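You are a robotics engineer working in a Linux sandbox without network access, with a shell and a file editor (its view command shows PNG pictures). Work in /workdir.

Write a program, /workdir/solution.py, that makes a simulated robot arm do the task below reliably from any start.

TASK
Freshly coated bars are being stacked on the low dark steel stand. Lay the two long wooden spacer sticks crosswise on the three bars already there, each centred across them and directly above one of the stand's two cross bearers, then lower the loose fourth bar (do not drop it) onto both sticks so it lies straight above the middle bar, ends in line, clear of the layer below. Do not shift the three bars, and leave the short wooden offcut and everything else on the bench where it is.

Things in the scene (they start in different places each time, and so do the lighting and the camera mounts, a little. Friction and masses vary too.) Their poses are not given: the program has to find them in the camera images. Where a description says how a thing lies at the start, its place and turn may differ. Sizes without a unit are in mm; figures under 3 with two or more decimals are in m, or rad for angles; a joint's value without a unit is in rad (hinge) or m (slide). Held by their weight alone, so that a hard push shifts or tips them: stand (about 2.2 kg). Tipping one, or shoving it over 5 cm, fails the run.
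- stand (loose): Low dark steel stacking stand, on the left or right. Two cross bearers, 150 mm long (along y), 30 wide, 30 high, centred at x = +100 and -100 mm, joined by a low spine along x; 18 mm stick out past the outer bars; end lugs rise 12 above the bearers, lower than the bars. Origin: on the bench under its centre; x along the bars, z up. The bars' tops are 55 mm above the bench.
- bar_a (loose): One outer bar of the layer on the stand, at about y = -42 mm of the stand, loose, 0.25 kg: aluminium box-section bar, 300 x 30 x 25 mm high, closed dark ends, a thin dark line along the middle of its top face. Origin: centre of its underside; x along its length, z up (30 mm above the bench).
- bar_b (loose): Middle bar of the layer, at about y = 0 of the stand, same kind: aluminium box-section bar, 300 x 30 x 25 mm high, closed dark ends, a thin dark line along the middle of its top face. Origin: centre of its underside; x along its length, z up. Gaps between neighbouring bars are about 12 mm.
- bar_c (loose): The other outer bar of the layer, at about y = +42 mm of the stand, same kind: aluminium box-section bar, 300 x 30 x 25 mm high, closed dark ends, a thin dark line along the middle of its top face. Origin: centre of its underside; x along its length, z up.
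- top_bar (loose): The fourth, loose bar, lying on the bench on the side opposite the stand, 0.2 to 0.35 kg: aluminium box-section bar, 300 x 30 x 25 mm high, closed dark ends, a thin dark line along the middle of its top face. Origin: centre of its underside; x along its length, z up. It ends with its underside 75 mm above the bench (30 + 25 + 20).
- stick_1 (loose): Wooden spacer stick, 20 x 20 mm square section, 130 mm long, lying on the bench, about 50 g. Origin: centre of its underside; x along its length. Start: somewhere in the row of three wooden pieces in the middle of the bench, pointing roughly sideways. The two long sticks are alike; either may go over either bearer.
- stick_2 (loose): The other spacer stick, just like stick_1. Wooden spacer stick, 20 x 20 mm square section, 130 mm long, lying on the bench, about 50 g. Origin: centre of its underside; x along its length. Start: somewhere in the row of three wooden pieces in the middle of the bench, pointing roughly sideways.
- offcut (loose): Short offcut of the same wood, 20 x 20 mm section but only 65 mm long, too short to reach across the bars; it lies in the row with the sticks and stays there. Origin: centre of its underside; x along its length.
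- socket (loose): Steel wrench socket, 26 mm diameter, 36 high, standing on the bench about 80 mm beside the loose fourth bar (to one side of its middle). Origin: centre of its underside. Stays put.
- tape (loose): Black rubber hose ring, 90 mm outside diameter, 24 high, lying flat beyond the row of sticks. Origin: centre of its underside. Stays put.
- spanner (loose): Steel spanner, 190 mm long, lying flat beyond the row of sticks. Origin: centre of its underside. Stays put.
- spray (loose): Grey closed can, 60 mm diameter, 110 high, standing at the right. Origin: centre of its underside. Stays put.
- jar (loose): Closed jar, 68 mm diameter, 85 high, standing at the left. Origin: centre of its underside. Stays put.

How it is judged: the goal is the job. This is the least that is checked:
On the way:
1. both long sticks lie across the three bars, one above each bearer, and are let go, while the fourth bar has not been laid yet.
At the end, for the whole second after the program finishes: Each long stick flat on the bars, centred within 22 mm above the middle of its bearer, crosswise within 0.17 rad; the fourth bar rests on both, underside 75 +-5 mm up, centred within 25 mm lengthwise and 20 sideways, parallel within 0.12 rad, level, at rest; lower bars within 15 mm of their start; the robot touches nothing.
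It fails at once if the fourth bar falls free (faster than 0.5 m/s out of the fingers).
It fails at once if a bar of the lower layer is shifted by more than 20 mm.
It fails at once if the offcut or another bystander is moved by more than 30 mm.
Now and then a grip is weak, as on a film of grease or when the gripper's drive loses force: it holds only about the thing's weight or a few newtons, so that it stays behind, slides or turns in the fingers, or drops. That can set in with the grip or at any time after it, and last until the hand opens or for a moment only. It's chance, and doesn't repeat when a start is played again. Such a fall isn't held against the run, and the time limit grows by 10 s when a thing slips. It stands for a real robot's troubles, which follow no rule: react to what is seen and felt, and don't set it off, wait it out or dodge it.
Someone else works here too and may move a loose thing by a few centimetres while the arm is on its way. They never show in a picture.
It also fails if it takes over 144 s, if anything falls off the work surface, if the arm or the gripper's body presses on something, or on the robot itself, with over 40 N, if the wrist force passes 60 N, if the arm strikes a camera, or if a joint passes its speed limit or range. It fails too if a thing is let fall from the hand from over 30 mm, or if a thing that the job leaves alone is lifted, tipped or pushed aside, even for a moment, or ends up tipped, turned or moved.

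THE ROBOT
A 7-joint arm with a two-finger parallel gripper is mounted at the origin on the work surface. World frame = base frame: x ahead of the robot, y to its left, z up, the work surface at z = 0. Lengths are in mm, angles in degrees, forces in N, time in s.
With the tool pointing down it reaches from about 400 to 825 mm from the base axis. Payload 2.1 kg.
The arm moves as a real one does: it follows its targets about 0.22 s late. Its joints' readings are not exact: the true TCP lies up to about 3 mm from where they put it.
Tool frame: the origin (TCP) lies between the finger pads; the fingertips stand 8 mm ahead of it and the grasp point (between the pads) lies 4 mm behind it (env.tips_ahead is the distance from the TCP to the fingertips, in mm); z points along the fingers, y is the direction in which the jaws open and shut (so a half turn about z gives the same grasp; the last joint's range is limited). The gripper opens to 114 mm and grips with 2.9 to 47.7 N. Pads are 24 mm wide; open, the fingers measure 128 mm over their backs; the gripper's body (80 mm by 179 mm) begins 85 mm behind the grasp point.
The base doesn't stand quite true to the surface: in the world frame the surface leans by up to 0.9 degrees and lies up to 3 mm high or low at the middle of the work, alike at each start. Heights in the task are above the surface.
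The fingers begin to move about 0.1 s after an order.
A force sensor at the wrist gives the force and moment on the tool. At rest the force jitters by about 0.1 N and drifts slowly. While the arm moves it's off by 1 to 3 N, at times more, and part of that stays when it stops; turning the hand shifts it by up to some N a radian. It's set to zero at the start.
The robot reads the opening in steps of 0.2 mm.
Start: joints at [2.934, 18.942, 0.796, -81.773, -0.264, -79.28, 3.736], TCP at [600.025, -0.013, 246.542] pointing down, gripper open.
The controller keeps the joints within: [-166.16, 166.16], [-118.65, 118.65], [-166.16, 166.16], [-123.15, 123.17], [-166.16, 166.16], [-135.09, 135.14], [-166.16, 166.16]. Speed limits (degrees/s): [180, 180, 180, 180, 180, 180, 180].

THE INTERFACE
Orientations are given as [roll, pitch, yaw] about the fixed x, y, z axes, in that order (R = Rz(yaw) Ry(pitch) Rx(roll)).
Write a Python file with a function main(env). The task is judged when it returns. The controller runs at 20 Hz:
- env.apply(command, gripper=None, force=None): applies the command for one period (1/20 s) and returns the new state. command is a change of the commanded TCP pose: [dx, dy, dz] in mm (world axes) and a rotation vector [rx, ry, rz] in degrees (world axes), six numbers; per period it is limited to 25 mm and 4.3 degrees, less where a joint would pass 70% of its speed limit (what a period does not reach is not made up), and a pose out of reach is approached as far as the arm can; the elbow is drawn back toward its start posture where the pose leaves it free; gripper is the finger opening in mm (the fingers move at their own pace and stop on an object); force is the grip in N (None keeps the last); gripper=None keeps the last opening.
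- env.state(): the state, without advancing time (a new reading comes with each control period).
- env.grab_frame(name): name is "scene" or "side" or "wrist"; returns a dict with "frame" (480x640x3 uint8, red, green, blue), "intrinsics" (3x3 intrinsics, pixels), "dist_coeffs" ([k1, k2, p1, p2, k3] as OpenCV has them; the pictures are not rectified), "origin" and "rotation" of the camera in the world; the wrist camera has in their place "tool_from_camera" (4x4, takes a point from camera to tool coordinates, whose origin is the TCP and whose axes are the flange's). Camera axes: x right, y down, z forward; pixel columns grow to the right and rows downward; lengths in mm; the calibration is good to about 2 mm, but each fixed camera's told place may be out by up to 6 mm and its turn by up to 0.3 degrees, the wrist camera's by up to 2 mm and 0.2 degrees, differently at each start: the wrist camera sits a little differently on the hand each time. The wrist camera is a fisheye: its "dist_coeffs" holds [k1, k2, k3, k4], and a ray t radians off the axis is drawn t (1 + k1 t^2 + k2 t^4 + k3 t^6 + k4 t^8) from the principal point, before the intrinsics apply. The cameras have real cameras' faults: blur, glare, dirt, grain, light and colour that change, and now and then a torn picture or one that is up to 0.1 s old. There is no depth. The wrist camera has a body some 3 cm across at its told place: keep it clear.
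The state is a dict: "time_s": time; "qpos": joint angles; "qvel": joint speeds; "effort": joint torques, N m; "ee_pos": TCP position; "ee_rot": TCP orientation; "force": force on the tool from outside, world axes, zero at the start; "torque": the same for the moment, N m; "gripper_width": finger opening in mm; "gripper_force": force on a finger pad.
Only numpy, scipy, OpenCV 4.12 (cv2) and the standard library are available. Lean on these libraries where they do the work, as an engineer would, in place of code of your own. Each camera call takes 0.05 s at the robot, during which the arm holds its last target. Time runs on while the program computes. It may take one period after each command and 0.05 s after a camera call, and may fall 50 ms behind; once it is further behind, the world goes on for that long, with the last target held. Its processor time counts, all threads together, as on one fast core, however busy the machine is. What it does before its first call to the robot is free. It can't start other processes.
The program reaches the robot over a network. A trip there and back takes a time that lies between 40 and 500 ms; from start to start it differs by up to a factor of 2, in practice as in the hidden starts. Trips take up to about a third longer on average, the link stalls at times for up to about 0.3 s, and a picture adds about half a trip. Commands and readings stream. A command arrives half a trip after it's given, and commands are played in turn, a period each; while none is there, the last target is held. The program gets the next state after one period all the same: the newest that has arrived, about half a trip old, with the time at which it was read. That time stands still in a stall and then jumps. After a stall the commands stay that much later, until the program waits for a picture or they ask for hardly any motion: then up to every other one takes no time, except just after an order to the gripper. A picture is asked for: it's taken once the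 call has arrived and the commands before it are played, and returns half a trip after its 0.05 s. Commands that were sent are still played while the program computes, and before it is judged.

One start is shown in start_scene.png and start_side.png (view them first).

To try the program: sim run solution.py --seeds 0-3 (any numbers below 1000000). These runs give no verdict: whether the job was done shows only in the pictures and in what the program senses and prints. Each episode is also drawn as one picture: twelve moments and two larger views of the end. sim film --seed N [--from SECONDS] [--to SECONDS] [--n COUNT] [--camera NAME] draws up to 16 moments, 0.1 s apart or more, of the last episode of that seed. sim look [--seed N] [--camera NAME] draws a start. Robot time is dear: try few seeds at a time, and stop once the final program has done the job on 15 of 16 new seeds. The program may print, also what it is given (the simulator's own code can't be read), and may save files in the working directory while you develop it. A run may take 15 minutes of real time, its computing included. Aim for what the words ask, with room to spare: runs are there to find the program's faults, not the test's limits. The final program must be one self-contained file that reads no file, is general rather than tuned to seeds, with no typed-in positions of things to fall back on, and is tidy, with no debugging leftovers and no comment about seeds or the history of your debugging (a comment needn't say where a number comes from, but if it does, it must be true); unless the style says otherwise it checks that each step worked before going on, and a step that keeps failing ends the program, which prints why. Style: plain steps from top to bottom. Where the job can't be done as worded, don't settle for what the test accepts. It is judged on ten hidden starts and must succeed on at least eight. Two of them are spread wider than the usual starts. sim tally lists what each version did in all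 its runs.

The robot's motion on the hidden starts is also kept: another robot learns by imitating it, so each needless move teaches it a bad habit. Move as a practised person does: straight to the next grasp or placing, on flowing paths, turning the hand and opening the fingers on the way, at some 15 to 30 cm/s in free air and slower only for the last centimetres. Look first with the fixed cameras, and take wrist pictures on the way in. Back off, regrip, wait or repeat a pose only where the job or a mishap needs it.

View /workdir/start_scene.png

View /workdir/start_side.png

```bash
cd /workdir; ls -la; sim --help; sim run --help; sim look --help; nproc; python3 -c "import cv2,scipy;print(cv2.__version__,scipy.__version__)"
```

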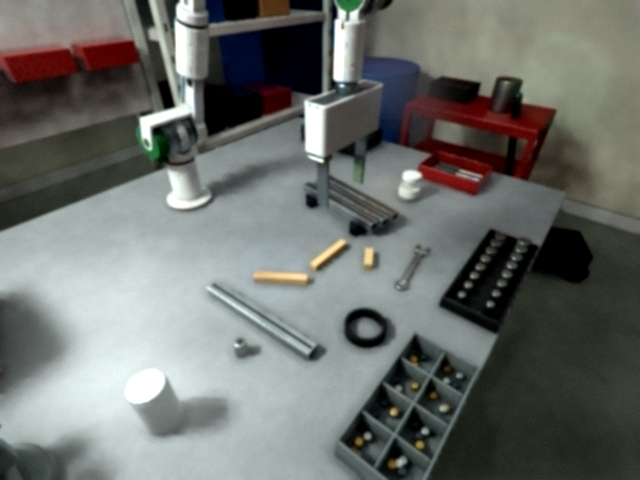

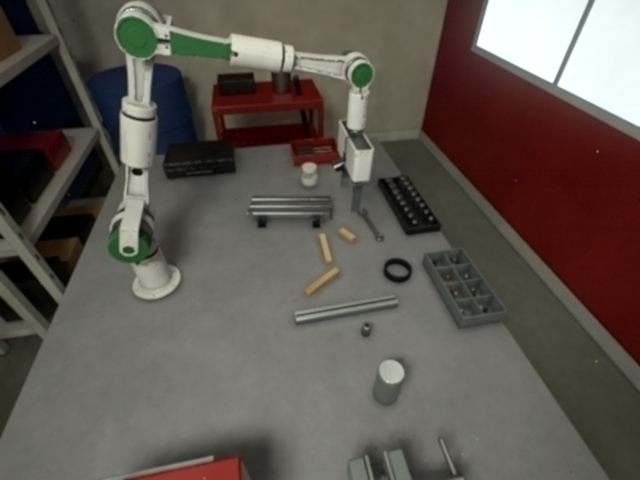

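```text
total 736
drwxr-xr-x  3 agent agent   4096 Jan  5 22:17 .
drwxr-xr-x 23 root  root    4096 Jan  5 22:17 ..
drwxr-xr-x  2 agent agent   4096 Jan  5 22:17 pics
-rw-r--r--  1 agent agent 418241 Jan  1  1970 start_scene.png
-rw-r--r--  1 agent agent 317138 Jan  1  1970 start_side.png
usage: sim [-h] {run,look,film,tally} ...

positional arguments:
  {run,look,film,tally}

options:
  -h, --help            show this help message and exit
usage: sim run [-h] [--seeds SEEDS] [--film] program

positional arguments:
  program

options:
  -h, --help     show this help message and exit
  --seeds SEEDS
  --film
usage: sim look [-h] [--seed SEED] [--camera CAMERA]

options:
  -h, --help       show this help message and exit
  --seed SEED
  --camera CAMERA
4
4.12.0 1.16.1
```

```bash
cd /workdir; mkdir -p data; cat > probe.py <<'E'
import pickle, numpy as np, os, time
def main(env):
    s=env.state(); print(s, env.tips_ahead)
    d={n:env.grab_frame(n) for n in ("scene","side","wrist")}
    d['state']=env.state()
    print(d['state']['time_s'])
    for n in ("scene","side","wrist"):
        print(n,{k:np.round(v,3).tolist() for k,v in d[n].items() if k!='frame'})
    pickle.dump(d,open('data/p_%d.pkl'%int(abs(d['scene']['origin'][0])*1000),'wb'))
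E
time sim run probe.py --seeds 0-7; ls -lt data pics
```

```text
seed 0: ran (2.8 s)
  peaks (forces smoothed over 0.04 s; joint_speed as a share of its limit): {'wrist_N': 0.19, 'joint_speed': 0.0}
  printed:
    {'time_s': 0.0, 'qpos': array([ 3.00850104e+00,  1.91784416e+01,  9.96240910e-01, -8.20185183e+01,
           -3.95549458e-03, -7.90845549e+01,  3.80549055e+00]), 'qvel': array([ 0.11957953,  0.2390745 ,  0.02931588, -0.29389042,  0.33500005,
            0.07086591,  0.01571794]), 'effort': array([-5.88759587e-02, -1.92518163e+01, -9.05619812e-01,  1.00467403e+01,
           -4.13407197e-01, -3.52407597e-02,  1.80084874e-02]), 'ee_pos': array([599.57292285,   4.1718123 , 241.90205154]), 'ee_rot': array([-1.79695833e+02,  2.99666753e-01,  1.46320504e-01]), 'force': array([0., 0., 0.]), 'torque': array([-0.00172107, -0.00111325, -0.00258876]), 'gripper_force': 0.0, 'gripper_width': 113.55999999999999} 8.0
    1.3583
    scene {'intrinsics': [[350.32, 0.0, 325.26], [0.0, 350.32, 249.58], [0.0, 0.0, 1.0]], 'dist_coeffs': [0.0, 0.0, 0.0, 0.0, 0.0], 'origin': [955.64, -511.8, 640.46], 'rotation': [-130.914, -0.581, 38.268]}
    side {'intrinsics': [[349.693, 0.0, 320.847], [0.0, 349.48, 244.407], [0.0, 0.0, 1.0]], 'dist_coeffs': [0.0, 0.0, 0.0, 0.0, 0.0], 'origin': [348.236, -822.623, 786.682], 'rotation': [-130.458, -0.733, -12.629]}
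    wrist {'intrinsics': [[419.3, 0.0, 319.5], [0.0, 419.0, 239.5], [0.0, 0.0, 1.0]], 'dist_coeffs': [-0.012, 0.0, 0.0, 0.0], 'tool_from_camera': [[-0.0, -0.965, -0.262, 77.872], [1.0, -0.0, -0.0, -15.028], [0.0, -0.262, 0.965, -171.222], [0.0, 0.0, 0.0, 1.0]]}
seed 1: ran (3.08 s)
  peaks (forces smoothed over 0.04 s; joint_speed as a share of its limit): {'wrist_N': 0.19, 'joint_speed': 0.0}
  printed:
    {'time_s': 0.0, 'qpos': array([ 3.00890457e+00,  1.91788114e+01,  9.95678151e-01, -8.20189200e+01,
           -3.84150227e-03, -7.90834876e+01,  3.80469294e+00]), 'qvel': array([ 0.12484527,  0.25244759,  0.09801769, -0.26273856,  0.3395202 ,
            0.04353261,  0.02603448]), 'effort': array([-5.83593981e-02, -1.92479726e+01, -9.03772005e-01,  1.00513158e+01,
           -4.09983276e-01, -3.37645092e-02,  1.79483053e-02]), 'ee_pos': array([599.5756712 ,   4.17142932, 241.89529741]), 'ee_rot': array([-1.79695876e+02,  2.99365973e-01,  1.46964008e-01]), 'force': array([0., 0., 0.]), 'torque': array([ 0.00255461, -0.00584484,  0.00172925]), 'gripper_force': 0.0, 'gripper_width': 113.55999999999999} 8.0
    1.5583
    scene {'intrinsics': [[350.32, 0.0, 325.26], [0.0, 350.32, 249.58], [0.0, 0.0, 1.0]], 'dist_coeffs': [0.0, 0.0, 0.0, 0.0, 0.0], 'origin': [958.727, -533.049, 602.017], 'rotation': [-128.231, -0.941, 37.234]}
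    side {'intrinsics': [[349.693, 0.0, 320.847], [0.0, 349.48, 244.407], [0.0, 0.0, 1.0]], 'dist_coeffs': [0.0, 0.0, 0.0, 0.0, 0.0], 'origin': [347.692, -808.356, 801.157], 'rotation': [-131.17, 0.845, -13.943]}
    wrist {'intrinsics': [[419.3, 0.0, 319.5], [0.0, 419.0, 239.5], [0.0, 0.0, 1.0]], 'dist_coeffs': [-0.012, 0.0, 0.0, 0.0], 'tool_from_camera': [[-0.0, -0.965, -0.262, 77.872], [1.0, -0.0, -0.0, -15.027], [0.0, -0.262, 0.965, -171.223], [0.0, 0.0, 0.0, 1.0]]}
seed 2: ran (3.09 s)
  peaks (forces smoothed over 0.04 s; joint_speed as a share of its limit): {'wrist_N': 0.19, 'joint_speed': 0.0}
  printed:
    {'time_s': 0.0, 'qpos': array([ 3.00944772e+00,  1.91788252e+01,  9.95937685e-01, -8.20185560e+01,
           -4.28053338e-03, -7.90831638e+01,  3.80496187e+00]), 'qvel': array([ 0.17803645,  0.26681498,  0.08071826, -0.32014253,  0.33507493,
            0.02515886,  0.01490336]), 'effort': array([-5.89453005e-02, -1.92515007e+01, -9.09516720e-01,  1.00466984e+01,
           -4.12354174e-01, -3.49798932e-02,  1.38509167e-02]), 'ee_pos': array([599.58066703,   4.17745772, 241.8980653 ]), 'ee_rot': array([-1.79696177e+02,  2.98670151e-01,  1.47563127e-01]), 'force': array([0., 0., 0.]), 'torque': array([ 0.00064337,  0.00335651, -0.00182808]), 'gripper_force': 0.0, 'gripper_width': 113.55999999999999} 8.0
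    1.6167
    scene {'intrinsics': [[350.32, 0.0, 325.26], [0.0, 350.32, 249.58], [0.0, 0.0, 1.0]], 'dist_coeffs': [0.0, 0.0, 0.0, 0.0, 0.0], 'origin': [975.056, -505.582, 626.404], 'rotation': [-130.923, 0.563, 38.712]}
    side {'intrinsics': [[349.693, 0.0, 320.847], [0.0, 349.48, 244.407], [0.0, 0.0, 1.0]], 'dist_coeffs': [0.0, 0.0, 0.0, 0.0, 0.0], 'origin': [343.8, -804.517, 822.902], 'rotation': [-132.424, -0.993, -13.727]}
    wrist {'intrinsics': [[419.3, 0.0, 319.5], [0.0, 419.0, 239.5], [0.0, 0.0, 1.0]], 'dist_coeffs': [-0.012, 0.0, 0.0, 0.0], 'tool_from_camera': [[-0.0, -0.965, -0.262, 77.871], [1.0, -0.0, -0.0, -15.026], [0.0, -0.262, 0.965, -171.223], [0.0, 0.0, 0.0, 1.0]]}
seed 3: ran (3.19 s)
  peaks (forces smoothed over 0.04 s; joint_speed as a share of its limit): {'wrist_N': 0.19, 'joint_speed': 0.0}
  printed:
    {'time_s': 0.0, 'qpos': array([ 3.00905634e+00,  1.91787526e+01,  9.95534642e-01, -8.20186018e+01,
           -3.29839352e-03, -7.90837002e+01,  3.80508911e+00]), 'qvel': array([ 0.15923995,  0.27392189,  0.05203212, -0.31175837,  0.31762901,
           -0.00571087,  0.01020743]), 'effort': array([-5.50429419e-02, -1.92498593e+01, -9.07509966e-01,  1.00431881e+01,
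           -4.12454103e-01, -3.27489125e-02,  1.87505022e-02]), 'ee_pos': array([599.57630069,   4.17475588, 241.89812806]), 'ee_rot': array([-1.79695384e+02,  2.99237612e-01,  1.46480592e-01]), 'force': array([0., 0., 0.]), 'torque': array([-0.00170021, -0.00236359, -0.00361435]), 'gripper_force': 0.0, 'gripper_width': 113.55999999999999} 8.0
    1.7083
    scene {'intrinsics': [[350.32, 0.0, 325.26], [0.0, 350.32, 249.58], [0.0, 0.0, 1.0]], 'dist_coeffs': [0.0, 0.0, 0.0, 0.0, 0.0], 'origin': [974.271, -521.028, 627.607], 'rotation': [-130.649, -0.244, 38.665]}
    side {'intrinsics': [[349.693, 0.0, 320.847], [0.0, 349.48, 244.407], [0.0, 0.0, 1.0]], 'dist_coeffs': [0.0, 0.0, 0.0, 0.0, 0.0], 'origin': [327.777, -798.771, 787.323], 'rotation': [-130.96, -0.896, -13.426]}
    wrist {'intrinsics': [[419.3, 0.0, 319.5], [0.0, 419.0, 239.5], [0.0, 0.0, 1.0]], 'dist_coeffs': [-0.012, 0.0, 0.0, 0.0], 'tool_from_camera': [[-0.0, -0.965, -0.262, 77.871], [1.0, -0.0, -0.0, -15.027], [0.0, -0.262, 0.965, -171.222], [0.0, 0.0, 0.0, 1.0]]}
seed 4: ran (3.09 s)
  peaks (forces smoothed over 0.04 s; joint_speed as a share of its limit): {'wrist_N': 0.19, 'joint_speed': 0.0}
  printed:
    {'time_s': 0.0, 'qpos': array([ 3.00899967e+00,  1.91788284e+01,  9.95823735e-01, -8.20182783e+01,
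           -3.75732606e-03, -7.90837277e+01,  3.80421343e+00]), 'qvel': array([ 0.14517774,  0.2379971 ,  0.04260673, -0.28539782,  0.33143978,
            0.00898598,  0.01011407]), 'effort': array([-5.75659216e-02, -1.92546114e+01, -9.08914580e-01,  1.00474033e+01,
           -4.14202650e-01, -2.99197387e-02,  1.29197806e-02]), 'ee_pos': array([599.57908403,   4.17452606, 241.89994198]), 'ee_rot': array([-1.79695717e+02,  2.98987627e-01,  1.47658283e-01]), 'force': array([0., 0., 0.]), 'torque': array([ 0.00671335, -0.00482181,  0.00720937]), 'gripper_force': 0.0, 'gripper_width': 113.55999999999999} 8.0
    1.6
    scene {'intrinsics': [[350.32, 0.0, 325.26], [0.0, 350.32, 249.58], [0.0, 0.0, 1.0]], 'dist_coeffs': [0.0, 0.0, 0.0, 0.0, 0.0], 'origin': [971.845, -495.944, 627.336], 'rotation': [-129.152, 0.064, 39.516]}
    side {'intrinsics': [[349.693, 0.0, 320.847], [0.0, 349.48, 244.407], [0.0, 0.0, 1.0]], 'dist_coeffs': [0.0, 0.0, 0.0, 0.0, 0.0], 'origin': [363.214, -835.561, 815.703], 'rotation': [-131.261, -0.405, -10.03]}
    wrist {'intrinsics': [[419.3, 0.0, 319.5], [0.0, 419.0, 239.5], [0.0, 0.0, 1.0]], 'dist_coeffs': [-0.012, 0.0, 0.0, 0.0], 'tool_from_camera': [[-0.0, -0.965, -0.262, 77.872], [1.0, -0.0, -0.0, -15.027], [0.0, -0.262, 0.965, -171.223], [0.0, 0.0, 0.0, 1.0]]}
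seed 5: ran (3.65 s)
  peaks (forces smoothed over 0.04 s; joint_speed as a share of its limit): {'wrist_N': 0.19, 'joint_speed': 0.0}
  printed:
    {'time_s': 0.0, 'qpos': array([ 3.00908674e+00,  1.91784005e+01,  9.95718809e-01, -8.20192172e+01,
           -3.68066909e-03, -7.90842347e+01,  3.80409121e+00]), 'qvel': array([ 0.13792693,  0.22206792,  0.0700886 , -0.29445177,  0.33350157,
           -0.02921714, -0.01076381]), 'effort': array([ -0.05596272, -19.25554496,  -0.90539177,  10.04141887,
            -0.41489626,  -0.03593447,   0.01957704]), 'ee_pos': array([599.56892014,   4.17419976, 241.89720887]), 'ee_rot': array([-1.79695751e+02,  3.00005760e-01,  1.47761641e-01]), 'force': array([0., 0., 0.]), 'torque': array([-0.00056735,  0.00151863,  0.00243438]), 'gripper_force': 0.0, 'gripper_width': 113.55999999999999} 8.0
    2.1
    scene {'intrinsics': [[350.32, 0.0, 325.26], [0.0, 350.32, 249.58], [0.0, 0.0, 1.0]], 'dist_coeffs': [0.0, 0.0, 0.0, 0.0, 0.0], 'origin': [962.08, -523.944, 626.331], 'rotation': [-129.829, -1.366, 37.771]}
    side {'intrinsics': [[349.693, 0.0, 320.847], [0.0, 349.48, 244.407], [0.0, 0.0, 1.0]], 'dist_coeffs': [0.0, 0.0, 0.0, 0.0, 0.0], 'origin': [330.676, -811.69, 806.459], 'rotation': [-130.378, 0.749, -14.385]}
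    wrist {'intrinsics': [[419.3, 0.0, 319.5], [0.0, 419.0, 239.5], [0.0, 0.0, 1.0]], 'dist_coeffs': [-0.012, 0.0, 0.0, 0.0], 'tool_from_camera': [[-0.0, -0.965, -0.262, 77.871], [1.0, -0.0, -0.0, -15.026], [0.0, -0.262, 0.965, -171.223], [0.0, 0.0, 0.0, 1.0]]}
seed 6: ran (3.63 s)
  peaks (forces smoothed over 0.04 s; joint_speed as a share of its limit): {'wrist_N': 0.19, 'joint_speed': 0.0}
  printed:
    {'time_s': 0.0, 'qpos': array([ 3.00846479e+00,  1.91783342e+01,  9.95704234e-01, -8.20187749e+01,
           -4.41463889e-03, -7.90832335e+01,  3.80478940e+00]), 'qvel': array([ 0.15796299,  0.23517812,  0.04764728, -0.28273428,  0.32495813,
            0.00678595,  0.01352423]), 'effort': array([-5.43062763e-02, -1.92481718e+01, -9.05455776e-01,  1.00474298e+01,
           -4.16594689e-01, -3.30096632e-02,  1.52647081e-02]), 'ee_pos': array([599.57832026,   4.1639863 , 241.90171735]), 'ee_rot': array([-1.79696379e+02,  2.98454152e-01,  1.46558791e-01]), 'force': array([0., 0., 0.]), 'torque': array([0.0029535 , 0.00107481, 0.00136985]), 'gripper_force': 0.0, 'gripper_width': 113.55999999999999} 8.0
    2.1083
    scene {'intrinsics': [[350.32, 0.0, 325.26], [0.0, 350.32, 249.58], [0.0, 0.0, 1.0]], 'dist_coeffs': [0.0, 0.0, 0.0, 0.0, 0.0], 'origin': [957.36, -517.566, 632.99], 'rotation': [-129.907, -0.72, 37.665]}
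    side {'intrinsics': [[349.693, 0.0, 320.847], [0.0, 349.48, 244.407], [0.0, 0.0, 1.0]], 'dist_coeffs': [0.0, 0.0, 0.0, 0.0, 0.0], 'origin': [348.286, -822.117, 799.946], 'rotation': [-130.305, -1.804, -10.841]}
    wrist {'intrinsics': [[419.3, 0.0, 319.5], [0.0, 419.0, 239.5], [0.0, 0.0, 1.0]], 'dist_coeffs': [-0.012, 0.0, 0.0, 0.0], 'tool_from_camera': [[-0.0, -0.965, -0.262, 77.872], [1.0, -0.0, -0.0, -15.027], [0.0, -0.262, 0.965, -171.222], [0.0, 0.0, 0.0, 1.0]]}
seed 7: ran (3.78 s)
  peaks (forces smoothed over 0.04 s; joint_speed as a share of its limit): {'wrist_N': 0.19, 'joint_speed': 0.0}
  printed:
    {'time_s': 0.0, 'qpos': array([ 3.00861266e+00,  1.91788421e+01,  9.95618254e-01, -8.20193722e+01,
           -3.75407307e-03, -7.90841041e+01,  3.80476819e+00]), 'qvel': array([ 0.15721919,  0.25714878,  0.08868916, -0.31452775,  0.33089853,
            0.03028698, -0.00337069]), 'effort': array([-5.09890650e-02, -1.92541659e+01, -9.11848444e-01,  1.00509868e+01,
           -4.14485261e-01, -3.93731303e-02,  1.82909913e-02]), 'ee_pos': array([599.56872849,   4.16783105, 241.89149174]), 'ee_rot': array([-1.79695883e+02,  3.00468176e-01,  1.46529324e-01]), 'force': array([0., 0., 0.]), 'torque': array([-0.00360525,  0.00241438,  0.00654072]), 'gripper_force': 0.0, 'gripper_width': 113.55999999999999} 8.0
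    2.2417
    scene {'intrinsics': [[350.32, 0.0, 325.26], [0.0, 350.32, 249.58], [0.0, 0.0, 1.0]], 'dist_coeffs': [0.0, 0.0, 0.0, 0.0, 0.0], 'origin': [950.187, -528.814, 601.309], 'rotation': [-129.375, 0.848, 35.901]}
    side {'intrinsics': [[349.693, 0.0, 320.847], [0.0, 349.48, 244.407], [0.0, 0.0, 1.0]], 'dist_coeffs': [0.0, 0.0, 0.0, 0.0, 0.0], 'origin': [329.639, -826.969, 806.958], 'rotation': [-131.013, 0.902, -13.498]}
    wrist {'intrinsics': [[419.3, 0.0, 319.5], [0.0, 419.0, 239.5], [0.0, 0.0, 1.0]], 'dist_coeffs': [-0.012, 0.0, 0.0, 0.0], 'tool_from_camera': [[-0.0, -0.965, -0.262, 77.872], [1.0, -0.0, -0.0, -15.027], [0.0, -0.262, 0.965, -171.222], [0.0, 0.0, 0.0, 1.0]]}
8 run
data:
total 21632
-rw-r--r-- 1 agent agent 2766729 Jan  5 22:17 p_950187.pkl
-rw-r--r-- 1 agent agent 2766729 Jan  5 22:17 p_957359.pkl
-rw-r--r-- 1 agent agent 2766729 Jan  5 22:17 p_971844.pkl
-rw-r--r-- 1 agent agent 2766729 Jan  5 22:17 p_962079.pkl
-rw-r--r-- 1 agent agent 2766729 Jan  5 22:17 p_974270.pkl
-rw-r--r-- 1 agent agent 2766729 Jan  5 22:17 p_975056.pkl
-rw-r--r-- 1 agent agent 2766729 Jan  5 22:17 p_955640.pkl
-rw-r--r-- 1 agent agent 2766729 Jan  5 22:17 p_958726.pkl

pics:
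total 0

real	0m9.912s
user	0m0.023s
sys	0m0.008s
```

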